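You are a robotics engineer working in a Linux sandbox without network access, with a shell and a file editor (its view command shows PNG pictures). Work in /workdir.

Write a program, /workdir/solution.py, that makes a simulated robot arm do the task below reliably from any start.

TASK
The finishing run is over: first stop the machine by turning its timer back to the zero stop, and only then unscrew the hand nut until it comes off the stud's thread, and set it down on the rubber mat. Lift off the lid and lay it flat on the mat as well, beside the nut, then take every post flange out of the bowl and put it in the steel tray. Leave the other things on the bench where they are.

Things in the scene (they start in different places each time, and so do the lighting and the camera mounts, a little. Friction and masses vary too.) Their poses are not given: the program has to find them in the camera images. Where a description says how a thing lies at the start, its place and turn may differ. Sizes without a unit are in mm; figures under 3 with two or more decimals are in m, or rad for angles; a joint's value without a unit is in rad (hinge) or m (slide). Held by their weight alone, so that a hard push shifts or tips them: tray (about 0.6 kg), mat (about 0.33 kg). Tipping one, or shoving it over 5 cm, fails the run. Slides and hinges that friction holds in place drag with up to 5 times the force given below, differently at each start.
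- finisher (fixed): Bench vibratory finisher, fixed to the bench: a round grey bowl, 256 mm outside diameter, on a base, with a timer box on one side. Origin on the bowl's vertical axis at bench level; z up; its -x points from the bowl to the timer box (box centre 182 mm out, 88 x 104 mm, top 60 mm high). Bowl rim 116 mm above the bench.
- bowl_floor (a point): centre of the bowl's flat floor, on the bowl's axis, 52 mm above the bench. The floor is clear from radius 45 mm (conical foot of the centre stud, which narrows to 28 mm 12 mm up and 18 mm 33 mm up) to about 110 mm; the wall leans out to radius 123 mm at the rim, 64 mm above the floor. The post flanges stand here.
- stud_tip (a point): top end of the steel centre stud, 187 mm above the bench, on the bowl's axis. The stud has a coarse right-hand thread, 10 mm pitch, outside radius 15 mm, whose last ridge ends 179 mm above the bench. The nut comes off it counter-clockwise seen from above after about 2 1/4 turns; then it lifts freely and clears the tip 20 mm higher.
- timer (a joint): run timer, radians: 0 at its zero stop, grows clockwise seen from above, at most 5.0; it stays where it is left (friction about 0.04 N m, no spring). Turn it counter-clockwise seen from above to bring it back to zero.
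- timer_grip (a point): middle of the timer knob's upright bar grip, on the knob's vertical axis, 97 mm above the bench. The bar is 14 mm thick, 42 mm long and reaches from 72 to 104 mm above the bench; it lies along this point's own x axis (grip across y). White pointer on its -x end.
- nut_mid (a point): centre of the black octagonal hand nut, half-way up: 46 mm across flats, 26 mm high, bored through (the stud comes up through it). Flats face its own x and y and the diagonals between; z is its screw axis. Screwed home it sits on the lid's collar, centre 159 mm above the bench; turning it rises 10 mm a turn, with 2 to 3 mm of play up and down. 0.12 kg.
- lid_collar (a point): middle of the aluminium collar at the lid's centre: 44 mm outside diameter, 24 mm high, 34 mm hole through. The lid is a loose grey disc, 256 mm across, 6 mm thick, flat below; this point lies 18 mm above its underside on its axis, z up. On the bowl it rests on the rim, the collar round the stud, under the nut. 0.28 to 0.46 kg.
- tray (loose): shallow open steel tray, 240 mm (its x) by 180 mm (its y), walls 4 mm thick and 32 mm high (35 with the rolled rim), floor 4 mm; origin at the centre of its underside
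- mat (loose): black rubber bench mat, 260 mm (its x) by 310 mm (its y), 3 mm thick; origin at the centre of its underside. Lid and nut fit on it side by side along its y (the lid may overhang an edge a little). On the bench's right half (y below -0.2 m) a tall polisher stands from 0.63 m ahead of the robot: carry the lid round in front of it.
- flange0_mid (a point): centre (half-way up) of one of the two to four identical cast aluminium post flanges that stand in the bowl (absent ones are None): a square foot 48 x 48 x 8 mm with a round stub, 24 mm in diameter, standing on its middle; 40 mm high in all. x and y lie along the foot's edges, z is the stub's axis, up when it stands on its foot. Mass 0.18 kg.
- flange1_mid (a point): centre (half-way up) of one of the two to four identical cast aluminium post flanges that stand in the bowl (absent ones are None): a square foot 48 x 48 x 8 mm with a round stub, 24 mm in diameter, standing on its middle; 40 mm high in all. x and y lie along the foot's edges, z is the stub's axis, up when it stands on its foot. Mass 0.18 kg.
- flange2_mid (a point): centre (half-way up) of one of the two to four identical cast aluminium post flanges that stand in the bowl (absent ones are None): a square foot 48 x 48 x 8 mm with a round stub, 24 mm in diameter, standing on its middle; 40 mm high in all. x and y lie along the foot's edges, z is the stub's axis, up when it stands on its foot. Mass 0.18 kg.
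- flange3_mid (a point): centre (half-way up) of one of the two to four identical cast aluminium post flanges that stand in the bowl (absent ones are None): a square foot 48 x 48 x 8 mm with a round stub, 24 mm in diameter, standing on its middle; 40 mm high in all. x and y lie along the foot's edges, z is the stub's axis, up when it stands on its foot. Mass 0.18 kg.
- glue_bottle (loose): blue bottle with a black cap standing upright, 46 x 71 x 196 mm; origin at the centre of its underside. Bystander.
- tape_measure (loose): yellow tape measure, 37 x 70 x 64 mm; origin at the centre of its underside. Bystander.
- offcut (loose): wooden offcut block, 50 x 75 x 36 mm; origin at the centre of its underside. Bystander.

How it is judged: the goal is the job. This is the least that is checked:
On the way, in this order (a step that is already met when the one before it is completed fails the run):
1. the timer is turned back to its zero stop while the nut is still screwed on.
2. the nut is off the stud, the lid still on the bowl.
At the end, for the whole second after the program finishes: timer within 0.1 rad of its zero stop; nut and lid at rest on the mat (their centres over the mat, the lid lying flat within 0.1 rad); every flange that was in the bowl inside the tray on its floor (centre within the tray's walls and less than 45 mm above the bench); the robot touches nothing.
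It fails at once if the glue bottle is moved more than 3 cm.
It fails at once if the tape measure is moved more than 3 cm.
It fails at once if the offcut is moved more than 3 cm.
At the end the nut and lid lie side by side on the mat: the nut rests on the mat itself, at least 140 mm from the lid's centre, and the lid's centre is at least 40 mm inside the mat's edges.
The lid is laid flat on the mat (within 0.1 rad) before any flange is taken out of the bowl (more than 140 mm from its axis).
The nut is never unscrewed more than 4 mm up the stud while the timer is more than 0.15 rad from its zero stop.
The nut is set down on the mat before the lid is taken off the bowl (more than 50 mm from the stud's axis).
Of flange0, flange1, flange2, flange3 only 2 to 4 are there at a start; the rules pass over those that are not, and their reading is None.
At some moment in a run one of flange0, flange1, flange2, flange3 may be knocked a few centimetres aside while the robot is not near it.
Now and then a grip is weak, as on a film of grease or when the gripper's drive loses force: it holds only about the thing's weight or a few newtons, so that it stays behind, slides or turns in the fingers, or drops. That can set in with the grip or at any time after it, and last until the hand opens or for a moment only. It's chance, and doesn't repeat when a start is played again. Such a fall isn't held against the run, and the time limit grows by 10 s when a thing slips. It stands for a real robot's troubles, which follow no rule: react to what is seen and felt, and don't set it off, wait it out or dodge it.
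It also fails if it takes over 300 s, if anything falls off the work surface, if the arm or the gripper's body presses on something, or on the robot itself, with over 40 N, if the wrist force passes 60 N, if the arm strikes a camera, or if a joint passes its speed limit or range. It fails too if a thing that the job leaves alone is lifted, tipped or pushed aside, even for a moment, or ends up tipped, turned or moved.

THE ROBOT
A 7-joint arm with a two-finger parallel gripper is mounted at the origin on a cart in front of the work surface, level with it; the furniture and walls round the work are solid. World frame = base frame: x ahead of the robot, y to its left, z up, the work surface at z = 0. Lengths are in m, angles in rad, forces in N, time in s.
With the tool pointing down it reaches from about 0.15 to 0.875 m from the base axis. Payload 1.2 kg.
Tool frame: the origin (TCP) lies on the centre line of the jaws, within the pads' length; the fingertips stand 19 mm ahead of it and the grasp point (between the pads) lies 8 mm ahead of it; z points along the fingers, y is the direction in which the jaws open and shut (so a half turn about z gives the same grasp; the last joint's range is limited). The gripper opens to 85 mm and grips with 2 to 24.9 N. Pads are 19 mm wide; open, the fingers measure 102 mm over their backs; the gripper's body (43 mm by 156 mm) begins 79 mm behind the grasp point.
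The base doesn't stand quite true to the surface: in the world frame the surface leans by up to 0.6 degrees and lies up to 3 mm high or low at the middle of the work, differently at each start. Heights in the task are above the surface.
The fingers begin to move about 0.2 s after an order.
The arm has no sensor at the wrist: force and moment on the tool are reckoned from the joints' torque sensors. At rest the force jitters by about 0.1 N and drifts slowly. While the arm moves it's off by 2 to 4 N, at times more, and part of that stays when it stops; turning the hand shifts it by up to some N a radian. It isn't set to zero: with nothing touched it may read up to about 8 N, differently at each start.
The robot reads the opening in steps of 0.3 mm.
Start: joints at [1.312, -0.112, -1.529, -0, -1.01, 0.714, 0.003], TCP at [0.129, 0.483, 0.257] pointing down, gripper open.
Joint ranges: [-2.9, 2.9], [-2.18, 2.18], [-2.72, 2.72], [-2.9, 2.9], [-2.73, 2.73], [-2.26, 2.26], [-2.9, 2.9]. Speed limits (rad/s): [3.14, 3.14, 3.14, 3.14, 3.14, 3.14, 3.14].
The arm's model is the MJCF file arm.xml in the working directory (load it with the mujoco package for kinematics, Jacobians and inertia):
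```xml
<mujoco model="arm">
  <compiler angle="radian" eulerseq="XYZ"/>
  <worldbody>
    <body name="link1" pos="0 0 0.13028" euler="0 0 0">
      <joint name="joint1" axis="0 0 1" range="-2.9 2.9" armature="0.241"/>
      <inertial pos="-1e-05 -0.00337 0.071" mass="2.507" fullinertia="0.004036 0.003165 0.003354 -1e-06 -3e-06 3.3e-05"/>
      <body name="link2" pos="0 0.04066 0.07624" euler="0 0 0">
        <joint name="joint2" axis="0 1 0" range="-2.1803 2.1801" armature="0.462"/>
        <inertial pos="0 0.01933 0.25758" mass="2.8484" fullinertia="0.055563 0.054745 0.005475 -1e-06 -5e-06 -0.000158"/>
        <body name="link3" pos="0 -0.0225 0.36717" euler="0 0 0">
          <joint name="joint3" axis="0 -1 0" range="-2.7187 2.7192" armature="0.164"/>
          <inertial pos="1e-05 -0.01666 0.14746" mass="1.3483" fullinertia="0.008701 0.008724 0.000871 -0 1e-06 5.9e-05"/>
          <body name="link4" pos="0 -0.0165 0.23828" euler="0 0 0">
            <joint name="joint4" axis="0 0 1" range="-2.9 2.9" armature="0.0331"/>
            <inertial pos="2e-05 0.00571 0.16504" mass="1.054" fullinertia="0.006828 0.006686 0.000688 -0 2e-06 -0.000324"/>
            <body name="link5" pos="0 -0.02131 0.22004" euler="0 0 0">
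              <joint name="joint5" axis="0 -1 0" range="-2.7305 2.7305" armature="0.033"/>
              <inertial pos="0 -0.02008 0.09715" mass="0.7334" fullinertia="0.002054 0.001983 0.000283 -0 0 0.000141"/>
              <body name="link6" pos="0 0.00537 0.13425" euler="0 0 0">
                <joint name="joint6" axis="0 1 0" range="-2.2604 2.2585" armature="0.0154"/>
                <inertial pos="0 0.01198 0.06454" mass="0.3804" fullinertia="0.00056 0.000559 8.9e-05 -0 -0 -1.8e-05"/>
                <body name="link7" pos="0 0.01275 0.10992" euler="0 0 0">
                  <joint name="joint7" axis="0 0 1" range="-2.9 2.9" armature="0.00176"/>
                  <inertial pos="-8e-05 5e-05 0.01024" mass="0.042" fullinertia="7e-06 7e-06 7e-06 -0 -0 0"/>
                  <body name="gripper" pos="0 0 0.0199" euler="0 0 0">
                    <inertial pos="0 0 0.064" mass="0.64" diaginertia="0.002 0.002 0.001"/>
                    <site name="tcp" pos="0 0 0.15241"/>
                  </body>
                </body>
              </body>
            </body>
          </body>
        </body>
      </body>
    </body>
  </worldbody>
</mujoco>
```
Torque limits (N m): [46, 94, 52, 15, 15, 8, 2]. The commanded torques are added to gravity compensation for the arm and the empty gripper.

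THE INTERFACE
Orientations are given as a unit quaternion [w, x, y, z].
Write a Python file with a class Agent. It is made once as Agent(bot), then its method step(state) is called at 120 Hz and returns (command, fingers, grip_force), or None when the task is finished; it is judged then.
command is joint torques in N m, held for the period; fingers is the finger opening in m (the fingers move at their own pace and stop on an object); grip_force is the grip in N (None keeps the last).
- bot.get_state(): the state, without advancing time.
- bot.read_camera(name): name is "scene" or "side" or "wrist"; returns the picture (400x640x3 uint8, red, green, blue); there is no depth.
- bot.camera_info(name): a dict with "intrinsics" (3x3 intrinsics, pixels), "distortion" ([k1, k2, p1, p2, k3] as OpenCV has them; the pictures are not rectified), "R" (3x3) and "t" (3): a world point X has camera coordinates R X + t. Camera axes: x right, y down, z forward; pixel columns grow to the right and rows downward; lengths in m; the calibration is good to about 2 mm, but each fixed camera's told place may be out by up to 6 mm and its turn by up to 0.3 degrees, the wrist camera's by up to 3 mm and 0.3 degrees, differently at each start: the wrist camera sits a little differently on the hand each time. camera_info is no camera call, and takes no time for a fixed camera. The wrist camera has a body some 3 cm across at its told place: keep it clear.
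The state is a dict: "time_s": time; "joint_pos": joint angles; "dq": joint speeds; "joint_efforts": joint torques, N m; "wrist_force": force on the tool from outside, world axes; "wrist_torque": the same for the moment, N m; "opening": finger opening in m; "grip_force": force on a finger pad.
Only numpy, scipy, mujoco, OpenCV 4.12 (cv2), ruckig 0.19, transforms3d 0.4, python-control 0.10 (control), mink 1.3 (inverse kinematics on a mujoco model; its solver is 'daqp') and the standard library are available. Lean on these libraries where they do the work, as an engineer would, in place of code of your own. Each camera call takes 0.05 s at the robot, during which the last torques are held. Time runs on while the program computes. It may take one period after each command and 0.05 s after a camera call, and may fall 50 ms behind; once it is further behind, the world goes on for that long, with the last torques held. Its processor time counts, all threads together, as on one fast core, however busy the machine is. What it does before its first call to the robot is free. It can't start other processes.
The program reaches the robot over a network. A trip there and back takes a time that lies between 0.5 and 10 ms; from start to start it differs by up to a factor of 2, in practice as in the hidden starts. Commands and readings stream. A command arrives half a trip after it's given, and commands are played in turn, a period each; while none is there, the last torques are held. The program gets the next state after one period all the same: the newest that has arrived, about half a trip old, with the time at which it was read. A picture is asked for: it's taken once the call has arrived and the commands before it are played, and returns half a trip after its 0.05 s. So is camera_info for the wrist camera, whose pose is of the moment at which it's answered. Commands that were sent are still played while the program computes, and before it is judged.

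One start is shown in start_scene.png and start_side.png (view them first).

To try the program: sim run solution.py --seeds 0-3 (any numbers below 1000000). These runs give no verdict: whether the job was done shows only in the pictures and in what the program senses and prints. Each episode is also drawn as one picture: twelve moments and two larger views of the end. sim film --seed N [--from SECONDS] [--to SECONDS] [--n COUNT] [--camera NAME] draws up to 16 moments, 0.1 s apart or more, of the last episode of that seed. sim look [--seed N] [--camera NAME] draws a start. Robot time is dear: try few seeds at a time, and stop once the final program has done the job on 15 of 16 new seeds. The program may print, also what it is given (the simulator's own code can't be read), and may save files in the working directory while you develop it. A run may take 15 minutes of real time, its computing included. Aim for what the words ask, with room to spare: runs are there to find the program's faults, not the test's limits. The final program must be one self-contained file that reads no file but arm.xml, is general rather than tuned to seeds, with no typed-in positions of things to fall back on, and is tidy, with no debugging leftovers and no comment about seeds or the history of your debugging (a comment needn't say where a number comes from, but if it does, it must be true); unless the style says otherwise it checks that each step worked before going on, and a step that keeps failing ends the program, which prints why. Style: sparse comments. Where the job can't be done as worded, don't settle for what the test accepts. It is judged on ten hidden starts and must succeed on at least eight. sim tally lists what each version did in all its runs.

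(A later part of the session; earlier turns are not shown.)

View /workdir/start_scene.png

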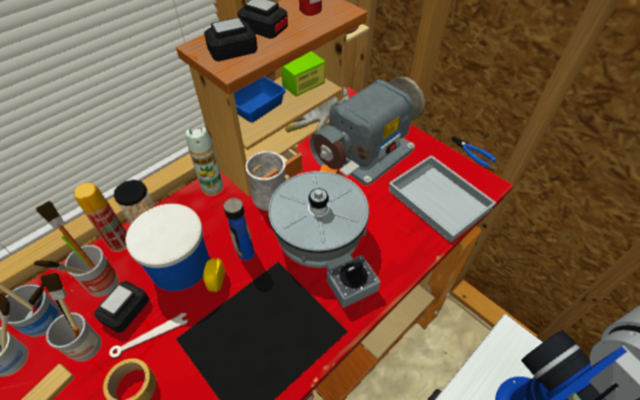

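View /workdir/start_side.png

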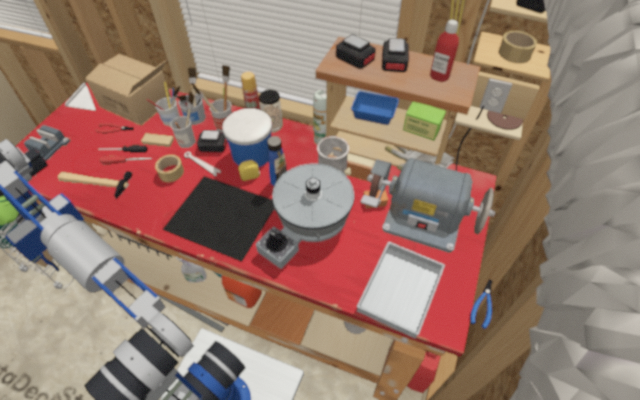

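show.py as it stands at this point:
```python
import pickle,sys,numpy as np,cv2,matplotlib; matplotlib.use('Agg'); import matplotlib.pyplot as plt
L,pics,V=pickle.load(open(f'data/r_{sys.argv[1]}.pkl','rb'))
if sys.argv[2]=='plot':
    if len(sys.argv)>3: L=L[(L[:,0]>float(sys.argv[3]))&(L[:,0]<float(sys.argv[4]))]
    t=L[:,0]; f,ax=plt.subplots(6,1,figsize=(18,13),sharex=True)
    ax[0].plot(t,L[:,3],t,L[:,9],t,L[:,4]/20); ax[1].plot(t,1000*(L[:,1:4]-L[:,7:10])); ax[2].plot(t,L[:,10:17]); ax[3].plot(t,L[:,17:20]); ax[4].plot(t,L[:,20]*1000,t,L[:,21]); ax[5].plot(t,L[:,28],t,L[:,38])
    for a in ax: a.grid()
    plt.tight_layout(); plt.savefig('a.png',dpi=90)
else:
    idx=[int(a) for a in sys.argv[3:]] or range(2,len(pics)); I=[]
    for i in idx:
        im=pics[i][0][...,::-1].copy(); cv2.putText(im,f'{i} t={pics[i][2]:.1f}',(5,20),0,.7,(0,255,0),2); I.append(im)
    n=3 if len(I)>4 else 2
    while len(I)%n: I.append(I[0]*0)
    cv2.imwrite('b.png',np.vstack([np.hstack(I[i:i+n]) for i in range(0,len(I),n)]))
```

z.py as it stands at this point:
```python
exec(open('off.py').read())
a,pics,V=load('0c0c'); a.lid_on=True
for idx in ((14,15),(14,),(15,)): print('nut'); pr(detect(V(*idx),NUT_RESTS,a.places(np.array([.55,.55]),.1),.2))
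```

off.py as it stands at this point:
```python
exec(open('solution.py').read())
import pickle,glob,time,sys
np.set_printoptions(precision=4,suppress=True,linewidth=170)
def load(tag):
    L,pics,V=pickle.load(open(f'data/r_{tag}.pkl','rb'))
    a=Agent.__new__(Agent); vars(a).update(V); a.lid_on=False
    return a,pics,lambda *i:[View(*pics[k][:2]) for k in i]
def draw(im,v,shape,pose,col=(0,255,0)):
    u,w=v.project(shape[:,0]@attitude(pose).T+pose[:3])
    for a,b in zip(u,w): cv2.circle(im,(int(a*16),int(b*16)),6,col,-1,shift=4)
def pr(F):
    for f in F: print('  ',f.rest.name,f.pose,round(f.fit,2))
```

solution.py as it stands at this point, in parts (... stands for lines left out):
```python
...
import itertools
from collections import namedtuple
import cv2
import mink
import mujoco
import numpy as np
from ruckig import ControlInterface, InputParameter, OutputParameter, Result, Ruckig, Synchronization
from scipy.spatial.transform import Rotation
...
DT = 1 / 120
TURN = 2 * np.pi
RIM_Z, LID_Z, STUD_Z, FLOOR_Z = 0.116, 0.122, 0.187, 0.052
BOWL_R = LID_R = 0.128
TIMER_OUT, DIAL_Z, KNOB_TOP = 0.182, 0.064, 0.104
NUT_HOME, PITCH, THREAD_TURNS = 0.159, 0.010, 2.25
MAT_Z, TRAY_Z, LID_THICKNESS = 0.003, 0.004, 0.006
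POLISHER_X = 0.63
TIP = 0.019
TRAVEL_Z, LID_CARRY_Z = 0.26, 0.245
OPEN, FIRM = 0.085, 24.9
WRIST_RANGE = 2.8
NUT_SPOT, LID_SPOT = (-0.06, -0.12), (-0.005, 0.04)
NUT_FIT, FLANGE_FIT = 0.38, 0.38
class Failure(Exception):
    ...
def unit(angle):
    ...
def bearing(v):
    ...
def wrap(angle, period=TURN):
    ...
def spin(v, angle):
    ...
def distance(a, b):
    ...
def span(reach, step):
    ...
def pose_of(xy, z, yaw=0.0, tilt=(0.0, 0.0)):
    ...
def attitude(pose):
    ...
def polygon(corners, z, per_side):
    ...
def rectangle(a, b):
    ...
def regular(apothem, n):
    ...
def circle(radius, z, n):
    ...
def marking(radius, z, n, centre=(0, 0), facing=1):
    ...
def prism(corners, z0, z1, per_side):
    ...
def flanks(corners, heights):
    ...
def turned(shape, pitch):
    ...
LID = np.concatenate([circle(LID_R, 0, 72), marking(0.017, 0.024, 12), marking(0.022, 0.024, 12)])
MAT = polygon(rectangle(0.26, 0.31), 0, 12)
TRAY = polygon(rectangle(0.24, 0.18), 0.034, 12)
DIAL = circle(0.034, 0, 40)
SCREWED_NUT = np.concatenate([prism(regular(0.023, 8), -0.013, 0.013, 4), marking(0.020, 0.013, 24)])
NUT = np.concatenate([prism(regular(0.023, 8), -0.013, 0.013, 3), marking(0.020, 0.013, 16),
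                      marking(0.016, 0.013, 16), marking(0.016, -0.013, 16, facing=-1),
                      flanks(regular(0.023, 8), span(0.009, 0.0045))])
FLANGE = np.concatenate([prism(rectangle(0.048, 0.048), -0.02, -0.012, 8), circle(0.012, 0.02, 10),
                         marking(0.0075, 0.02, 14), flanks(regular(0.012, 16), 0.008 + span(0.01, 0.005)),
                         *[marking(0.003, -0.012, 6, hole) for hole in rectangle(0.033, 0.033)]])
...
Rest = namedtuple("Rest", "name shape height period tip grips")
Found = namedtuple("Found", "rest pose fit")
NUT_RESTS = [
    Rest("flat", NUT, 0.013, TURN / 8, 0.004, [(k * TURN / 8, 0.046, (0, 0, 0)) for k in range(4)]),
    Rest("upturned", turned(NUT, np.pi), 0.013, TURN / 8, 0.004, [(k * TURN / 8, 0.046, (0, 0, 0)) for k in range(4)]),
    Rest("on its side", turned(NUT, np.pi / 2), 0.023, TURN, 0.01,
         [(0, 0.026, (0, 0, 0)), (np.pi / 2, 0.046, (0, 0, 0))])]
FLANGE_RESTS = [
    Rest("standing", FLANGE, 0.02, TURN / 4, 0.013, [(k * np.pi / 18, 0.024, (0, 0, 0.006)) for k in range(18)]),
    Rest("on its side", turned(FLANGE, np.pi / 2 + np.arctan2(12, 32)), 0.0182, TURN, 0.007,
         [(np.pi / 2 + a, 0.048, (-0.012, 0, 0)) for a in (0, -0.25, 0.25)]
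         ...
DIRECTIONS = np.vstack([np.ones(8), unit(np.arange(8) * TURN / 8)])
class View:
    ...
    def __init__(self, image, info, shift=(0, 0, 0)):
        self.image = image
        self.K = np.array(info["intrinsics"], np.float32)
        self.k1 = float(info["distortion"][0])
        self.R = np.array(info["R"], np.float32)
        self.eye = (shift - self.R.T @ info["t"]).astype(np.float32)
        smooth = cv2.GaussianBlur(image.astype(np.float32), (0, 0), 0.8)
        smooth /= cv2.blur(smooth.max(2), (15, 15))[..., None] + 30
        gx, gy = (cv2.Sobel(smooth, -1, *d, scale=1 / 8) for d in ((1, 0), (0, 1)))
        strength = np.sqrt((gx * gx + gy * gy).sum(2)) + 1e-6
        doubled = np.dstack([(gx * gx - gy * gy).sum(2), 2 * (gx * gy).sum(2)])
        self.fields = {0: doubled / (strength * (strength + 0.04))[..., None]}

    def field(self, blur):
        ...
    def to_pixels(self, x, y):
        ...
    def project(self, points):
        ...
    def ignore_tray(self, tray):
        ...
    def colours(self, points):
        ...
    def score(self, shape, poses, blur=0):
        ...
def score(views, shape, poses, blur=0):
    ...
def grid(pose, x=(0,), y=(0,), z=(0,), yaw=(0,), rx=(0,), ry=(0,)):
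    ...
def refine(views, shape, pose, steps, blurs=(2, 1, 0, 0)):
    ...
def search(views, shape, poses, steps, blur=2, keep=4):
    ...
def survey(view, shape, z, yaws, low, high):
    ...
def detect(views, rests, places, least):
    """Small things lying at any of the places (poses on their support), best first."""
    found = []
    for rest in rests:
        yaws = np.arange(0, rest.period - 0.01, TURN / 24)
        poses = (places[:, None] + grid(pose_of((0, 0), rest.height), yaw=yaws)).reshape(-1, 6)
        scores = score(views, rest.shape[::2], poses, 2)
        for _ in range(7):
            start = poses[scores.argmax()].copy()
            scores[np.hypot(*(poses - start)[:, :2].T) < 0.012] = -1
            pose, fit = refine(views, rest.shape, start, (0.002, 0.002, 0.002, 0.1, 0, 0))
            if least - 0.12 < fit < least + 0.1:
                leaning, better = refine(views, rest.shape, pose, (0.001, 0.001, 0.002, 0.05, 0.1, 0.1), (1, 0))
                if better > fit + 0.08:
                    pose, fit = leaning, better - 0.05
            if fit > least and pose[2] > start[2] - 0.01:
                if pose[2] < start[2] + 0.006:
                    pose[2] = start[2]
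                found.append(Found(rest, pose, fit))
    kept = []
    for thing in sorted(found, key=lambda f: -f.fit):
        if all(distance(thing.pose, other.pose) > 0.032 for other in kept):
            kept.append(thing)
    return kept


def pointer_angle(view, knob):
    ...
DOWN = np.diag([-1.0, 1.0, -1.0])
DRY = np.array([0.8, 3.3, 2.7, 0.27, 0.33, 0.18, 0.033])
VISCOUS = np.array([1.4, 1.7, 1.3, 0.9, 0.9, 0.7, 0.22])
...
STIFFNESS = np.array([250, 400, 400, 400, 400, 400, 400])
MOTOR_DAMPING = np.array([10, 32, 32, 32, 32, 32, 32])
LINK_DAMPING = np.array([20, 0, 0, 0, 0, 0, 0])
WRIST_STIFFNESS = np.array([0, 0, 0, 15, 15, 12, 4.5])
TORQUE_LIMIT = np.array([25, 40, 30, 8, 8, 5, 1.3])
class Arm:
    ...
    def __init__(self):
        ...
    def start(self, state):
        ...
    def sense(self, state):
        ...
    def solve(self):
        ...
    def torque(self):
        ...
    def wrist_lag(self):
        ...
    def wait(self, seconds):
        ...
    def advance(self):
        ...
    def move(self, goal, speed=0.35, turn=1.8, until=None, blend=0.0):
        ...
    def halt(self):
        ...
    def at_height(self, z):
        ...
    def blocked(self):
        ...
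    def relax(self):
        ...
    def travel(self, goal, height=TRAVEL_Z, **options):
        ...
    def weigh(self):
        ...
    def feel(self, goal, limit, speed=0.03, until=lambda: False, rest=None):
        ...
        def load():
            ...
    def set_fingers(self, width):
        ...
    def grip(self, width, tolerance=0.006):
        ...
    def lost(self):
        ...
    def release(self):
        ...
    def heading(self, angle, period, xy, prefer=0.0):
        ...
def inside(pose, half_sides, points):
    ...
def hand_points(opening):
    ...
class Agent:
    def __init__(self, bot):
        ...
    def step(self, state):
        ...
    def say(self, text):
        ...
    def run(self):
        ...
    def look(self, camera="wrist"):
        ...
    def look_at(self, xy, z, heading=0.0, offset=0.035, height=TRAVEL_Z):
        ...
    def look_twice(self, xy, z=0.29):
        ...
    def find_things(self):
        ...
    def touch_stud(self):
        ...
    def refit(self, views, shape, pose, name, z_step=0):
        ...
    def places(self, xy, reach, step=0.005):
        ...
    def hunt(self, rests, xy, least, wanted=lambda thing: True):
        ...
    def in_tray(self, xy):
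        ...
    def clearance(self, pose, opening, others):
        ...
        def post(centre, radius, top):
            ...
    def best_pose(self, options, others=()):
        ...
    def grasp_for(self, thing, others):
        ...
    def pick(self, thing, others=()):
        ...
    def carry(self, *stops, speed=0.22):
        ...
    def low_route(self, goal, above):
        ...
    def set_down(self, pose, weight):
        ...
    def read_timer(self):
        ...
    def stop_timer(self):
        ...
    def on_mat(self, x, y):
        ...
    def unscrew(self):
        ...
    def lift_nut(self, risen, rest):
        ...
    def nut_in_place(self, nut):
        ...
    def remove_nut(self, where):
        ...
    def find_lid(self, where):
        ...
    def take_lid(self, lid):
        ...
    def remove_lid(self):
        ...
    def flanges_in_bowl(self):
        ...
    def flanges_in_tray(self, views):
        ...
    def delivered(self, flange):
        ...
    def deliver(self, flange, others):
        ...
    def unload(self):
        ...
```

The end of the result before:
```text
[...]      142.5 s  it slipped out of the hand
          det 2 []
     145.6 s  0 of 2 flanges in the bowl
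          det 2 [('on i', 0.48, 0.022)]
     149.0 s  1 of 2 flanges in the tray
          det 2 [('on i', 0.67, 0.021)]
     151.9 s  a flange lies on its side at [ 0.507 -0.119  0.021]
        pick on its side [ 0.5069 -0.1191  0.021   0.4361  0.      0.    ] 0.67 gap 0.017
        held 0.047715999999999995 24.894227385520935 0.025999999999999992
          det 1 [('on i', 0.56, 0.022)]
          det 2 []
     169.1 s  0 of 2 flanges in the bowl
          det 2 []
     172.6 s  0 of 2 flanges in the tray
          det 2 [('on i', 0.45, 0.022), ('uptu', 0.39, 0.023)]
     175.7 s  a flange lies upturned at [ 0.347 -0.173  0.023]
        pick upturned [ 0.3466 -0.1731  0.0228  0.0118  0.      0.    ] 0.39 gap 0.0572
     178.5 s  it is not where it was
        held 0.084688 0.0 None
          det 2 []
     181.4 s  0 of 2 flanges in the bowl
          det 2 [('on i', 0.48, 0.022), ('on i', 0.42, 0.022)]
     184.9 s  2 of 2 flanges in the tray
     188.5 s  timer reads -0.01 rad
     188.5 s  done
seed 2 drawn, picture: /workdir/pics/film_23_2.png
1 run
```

```bash
cd /workdir; python -c "
import pickle
for t in ('9b5e','0c0c'): print([(i,round(p[2])) for i,p in enumerate(pickle.load(open(f'data/r_{t}.pkl','rb'))[1])])"; sim film --seed 1 --from 79.4 --to 82 --n 12 --camera scene
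```

```text
[(0, 0), (1, 1), (2, 3), (3, 6), (4, 11), (5, 13), (6, 22), (7, 24), (8, 35), (9, 45), (10, 55), (11, 56), (12, 59), (13, 69), (14, 70), (15, 73), (16, 74), (17, 82), (18, 83), (19, 85), (20, 86), (21, 89), (22, 90)]
[(0, 0), (1, 1), (2, 3), (3, 6), (4, 11), (5, 13), (6, 24), (7, 26), (8, 36), (9, 47), (10, 58), (11, 59), (12, 61), (13, 72), (14, 73), (15, 76), (16, 86), (17, 87), (18, 90), (19, 91), (20, 100), (21, 101), (22, 115), (23, 116), (24, 118), (25, 119), (26, 121), (27, 122), (28, 126), (29, 133), (30, 134), (31, 137), (32, 145), (33, 146), (34, 148), (35, 149), (36, 151), (37, 152), (38, 155), (39, 161), (40, 168), (41, 169), (42, 172), (43, 173), (44, 175), (45, 176), (46, 178), (47, 180), (48, 181), (49, 184), (50, 185), (51, 188)]
picture: /workdir/pics/part_0_1.png
```

```bash
cd /workdir; python show.py 9b5e pics 17 18 19 20 21 22; mv b.png c.png; python show.py 0c0c pics 13 20 34 36 38 39 42 43 44 45 49 50
```

View /workdir/c.png

View /workdir/b.png

View /workdir/pics/part_0_1.png

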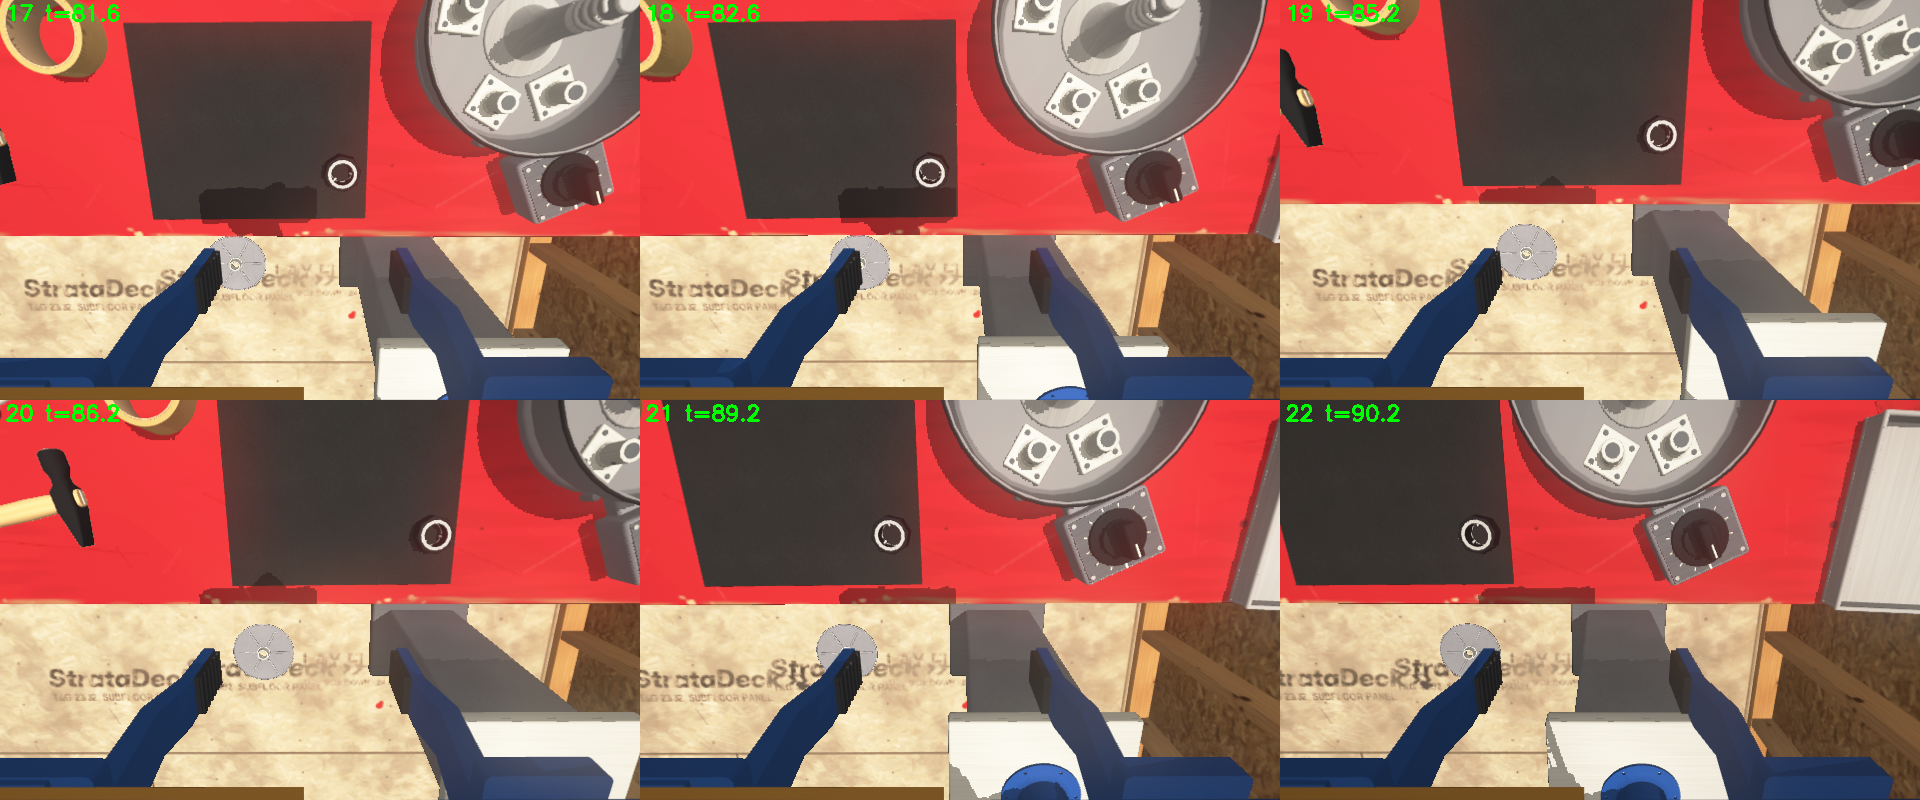

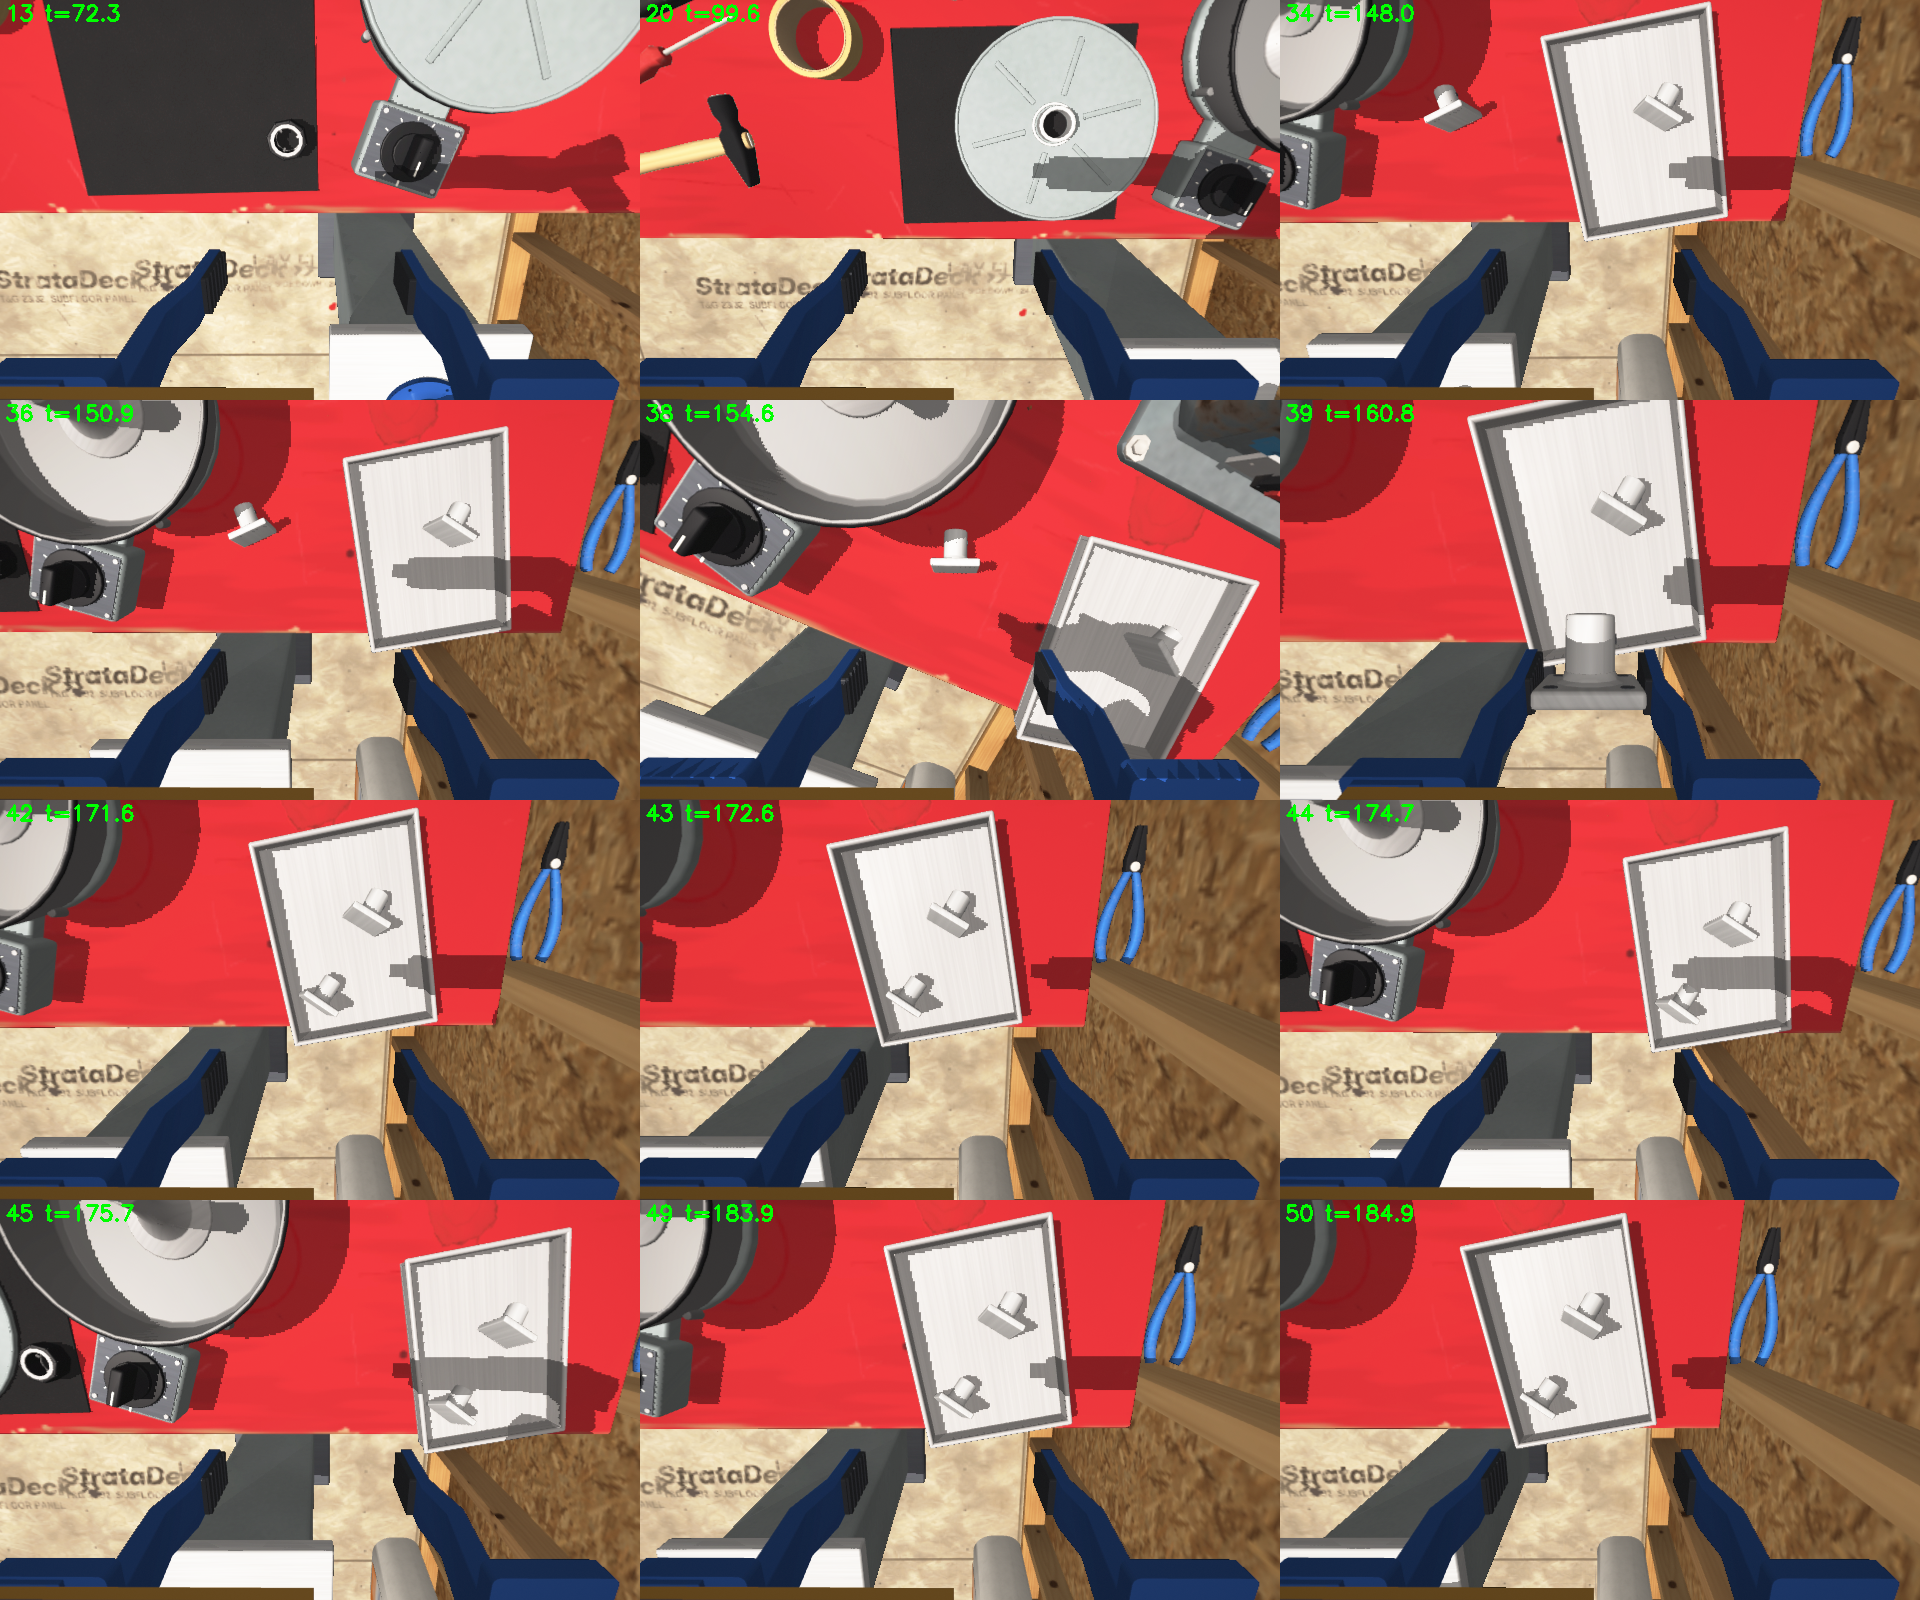

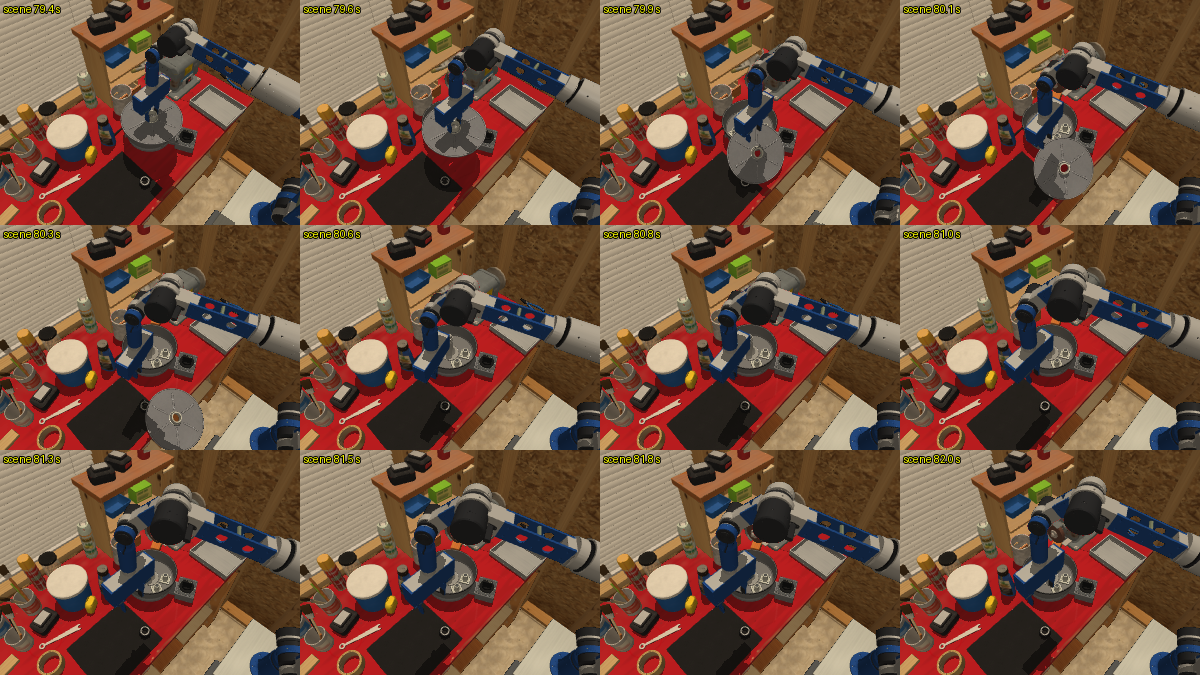

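```bash
cd /workdir; cp data/r_0c0c.pkl data/r_keep1.pkl; cat > z.py <<'E'
import sys
src=open('solution.py').read()
for a,b in zip(sys.argv[1::2],sys.argv[2::2]):
    assert a in src,a; src=src.replace(a,b)
exec(open('off.py').read().replace("open('solution.py').read()","src"))
def T(tag,*idxs):
  a,pics,V=load(tag); a.tray[2]=a.level
  for idx in idxs:
    v=V(*idx); a.tray=a.refit(v,TRAY,a.tray,'t'); [w.ignore_tray(a.tray) for w in v]
    P=a.places(a.tray,.15); P=P[a.in_tray(P)>.01]; t=time.time()
    print(tag,idx,[(f.rest.name[:4],round(float(f.fit),2),*f.pose[:3].round(3).tolist()) for f in detect(v,FLANGE_RESTS,P,.27)],round(time.time()-t,1))
T('keep1',(34,35),(39,),(42,43),(44,45),(49,50)); T('09bb',(21,),(25,),(28,29)); T('8daa',(22,),(26,),(29,30))
a,pics,V=load('keep1')
for idx in ((26,27),(29,30),(32,33)): print([(f.rest.name[:4],round(float(f.fit),2)) for f in detect(V(*idx),FLANGE_RESTS,a.places(a.axis,.1,.004),.27)])
E
export OMP_NUM_THREADS=1 OPENBLAS_NUM_THREADS=1
python z.py >o1 & python z.py 'strength + 0.04' 'strength + 0.02' >o2 &  python z.py 'strength + 0.04' 'strength + 0.02' 'rest.shape[::2], poses, 2' 'rest.shape, poses, 1.5' 'range(7)' 'range(12)' >o3; wait; for i in 1 2 3; do cat o$i; echo; done
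```

```text
keep1 (34, 35) [('on i', 0.48, 0.509, -0.37, 0.022)] 0.8
keep1 (39,) [('on i', 0.56, 0.51, -0.369, 0.022), ('on i', 0.31, 0.409, -0.315, 0.022), ('uptu', 0.27, 0.383, -0.338, 0.034)] 0.6
keep1 (42, 43) [('on i', 0.36, 0.41, -0.321, 0.022)] 1.1
keep1 (44, 45) [('on i', 0.46, 0.51, -0.368, 0.022), ('on i', 0.45, 0.408, -0.314, 0.022)] 0.9
keep1 (49, 50) [('on i', 0.48, 0.509, -0.37, 0.022), ('on i', 0.42, 0.407, -0.314, 0.022)] 1.1
09bb (21,) [('on i', 0.33, 0.391, 0.264, 0.038), ('on i', 0.29, 0.39, 0.352, 0.019)] 0.6
09bb (25,) [('stan', 0.55, 0.55, 0.359, 0.021), ('on i', 0.33, 0.394, 0.326, 0.019), ('uptu', 0.29, 0.36, 0.305, 0.021)] 0.7
09bb (28, 29) [('stan', 0.55, 0.549, 0.358, 0.021), ('stan', 0.48, 0.445, 0.294, 0.021)] 1.0
8daa (22,) [('on i', 0.36, 0.394, -0.27, 0.022), ('uptu', 0.36, 0.558, -0.417, 0.036), ('on i', 0.33, 0.402, -0.312, 0.022), ('uptu', 0.29, 0.362, -0.367, 0.024)] 0.5
8daa (26,) [('stan', 0.54, 0.393, -0.363, 0.024), ('on i', 0.32, 0.403, -0.307, 0.022)] 0.6
8daa (29, 30) [('stan', 0.53, 0.392, -0.362, 0.024), ('stan', 0.52, 0.536, -0.383, 0.024)] 1.2
[('stan', 0.67), ('stan', 0.67)]
[('stan', 0.67)]
[]

keep1 (34, 35) [('on i', 0.57, 0.509, -0.37, 0.022)] 1.2
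keep1 (39,) [('on i', 0.65, 0.51, -0.369, 0.022), ('on i', 0.38, 0.384, -0.307, 0.022), ('uptu', 0.28, 0.379, -0.342, 0.024)] 0.7
keep1 (42, 43) [('on i', 0.31, 0.392, -0.324, 0.022)] 1.4
keep1 (44, 45) [('on i', 0.54, 0.51, -0.368, 0.022), ('on i', 0.51, 0.408, -0.314, 0.022)] 1.3
keep1 (49, 50) [('on i', 0.57, 0.509, -0.37, 0.022), ('on i', 0.48, 0.409, -0.314, 0.022)] 1.4
09bb (21,) [('on i', 0.36, 0.383, 0.288, 0.019), ('on i', 0.35, 0.39, 0.351, 0.019)] 0.7
09bb (25,) [('stan', 0.59, 0.547, 0.358, 0.021), ('on i', 0.39, 0.395, 0.326, 0.019), ('uptu', 0.35, 0.466, 0.333, 0.021), ('uptu', 0.34, 0.36, 0.305, 0.021), ('uptu', 0.31, 0.514, 0.358, 0.028), ('on i', 0.29, 0.391, 0.371, 0.019)] 0.8
09bb (28, 29) [('stan', 0.62, 0.549, 0.358, 0.021), ('stan', 0.53, 0.444, 0.296, 0.021)] 1.3
8daa (22,) [('on i', 0.42, 0.394, -0.27, 0.022), ('uptu', 0.4, 0.558, -0.416, 0.037), ('on i', 0.38, 0.392, -0.321, 0.022), ('uptu', 0.33, 0.36, -0.36, 0.024), ('on i', 0.28, 0.404, -0.359, 0.022)] 0.7
8daa (26,) [('stan', 0.61, 0.394, -0.361, 0.024), ('on i', 0.38, 0.403, -0.307, 0.022), ('uptu', 0.3, 0.412, -0.398, 0.024)] 0.7
8daa (29, 30) [('stan', 0.59, 0.392, -0.362, 0.024), ('stan', 0.58, 0.536, -0.383, 0.024)] 1.2
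[('stan', 0.73), ('stan', 0.73)]
[('stan', 0.74)]
[]

keep1 (34, 35) [('on i', 0.57, 0.509, -0.37, 0.022), ('on i', 0.28, 0.556, -0.275, 0.022), ('on i', 0.27, 0.375, -0.308, 0.022)] 2.0
keep1 (39,) [('on i', 0.65, 0.51, -0.369, 0.022), ('on i', 0.42, 0.391, -0.385, 0.022), ('on i', 0.38, 0.384, -0.307, 0.022), ('on i', 0.3, 0.399, -0.435, 0.022), ('on i', 0.3, 0.537, -0.28, 0.022), ('uptu', 0.28, 0.379, -0.342, 0.024), ('on i', 0.28, 0.423, -0.324, 0.022)] 1.0
keep1 (42, 43) [('on i', 0.56, 0.406, -0.313, 0.022)] 2.0
keep1 (44, 45) [('on i', 0.54, 0.51, -0.368, 0.022), ('on i', 0.51, 0.406, -0.315, 0.022), ('on i', 0.27, 0.389, -0.367, 0.022)] 2.1
keep1 (49, 50) [('on i', 0.57, 0.509, -0.37, 0.022), ('on i', 0.5, 0.407, -0.314, 0.022), ('on i', 0.28, 0.555, -0.277, 0.022)] 2.3
09bb (21,) [('on i', 0.41, 0.392, 0.264, 0.039), ('on i', 0.35, 0.39, 0.351, 0.019), ('on i', 0.32, 0.4, 0.303, 0.019)] 1.1
09bb (25,) [('stan', 0.59, 0.547, 0.358, 0.021), ('on i', 0.39, 0.395, 0.326, 0.019), ('uptu', 0.35, 0.466, 0.333, 0.021), ('on i', 0.35, 0.392, 0.294, 0.019), ('uptu', 0.34, 0.361, 0.305, 0.021), ('uptu', 0.31, 0.514, 0.358, 0.028), ('on i', 0.29, 0.391, 0.371, 0.019)] 1.1
09bb (28, 29) [('stan', 0.62, 0.549, 0.358, 0.021), ('stan', 0.53, 0.444, 0.296, 0.021)] 2.1
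8daa (22,) [('on i', 0.42, 0.394, -0.27, 0.022), ('uptu', 0.4, 0.558, -0.416, 0.037), ('on i', 0.4, 0.392, -0.347, 0.022), ('on i', 0.38, 0.398, -0.313, 0.022), ('on i', 0.38, 0.378, -0.224, 0.032), ('uptu', 0.33, 0.36, -0.36, 0.024)] 1.0
8daa (26,) [('stan', 0.61, 0.394, -0.361, 0.024), ('on i', 0.38, 0.403, -0.307, 0.022), ('uptu', 0.31, 0.413, -0.398, 0.024), ('on i', 0.31, 0.453, -0.359, 0.022), ('uptu', 0.28, 0.559, -0.295, 0.024)] 1.0
8daa (29, 30) [('stan', 0.59, 0.392, -0.362, 0.024), ('stan', 0.58, 0.536, -0.383, 0.024), ('on i', 0.28, 0.425, -0.38, 0.022)] 1.8
[('stan', 0.73), ('stan', 0.73)]
[('stan', 0.74), ('on i', 0.31)]
[('on i', 0.32)]
```

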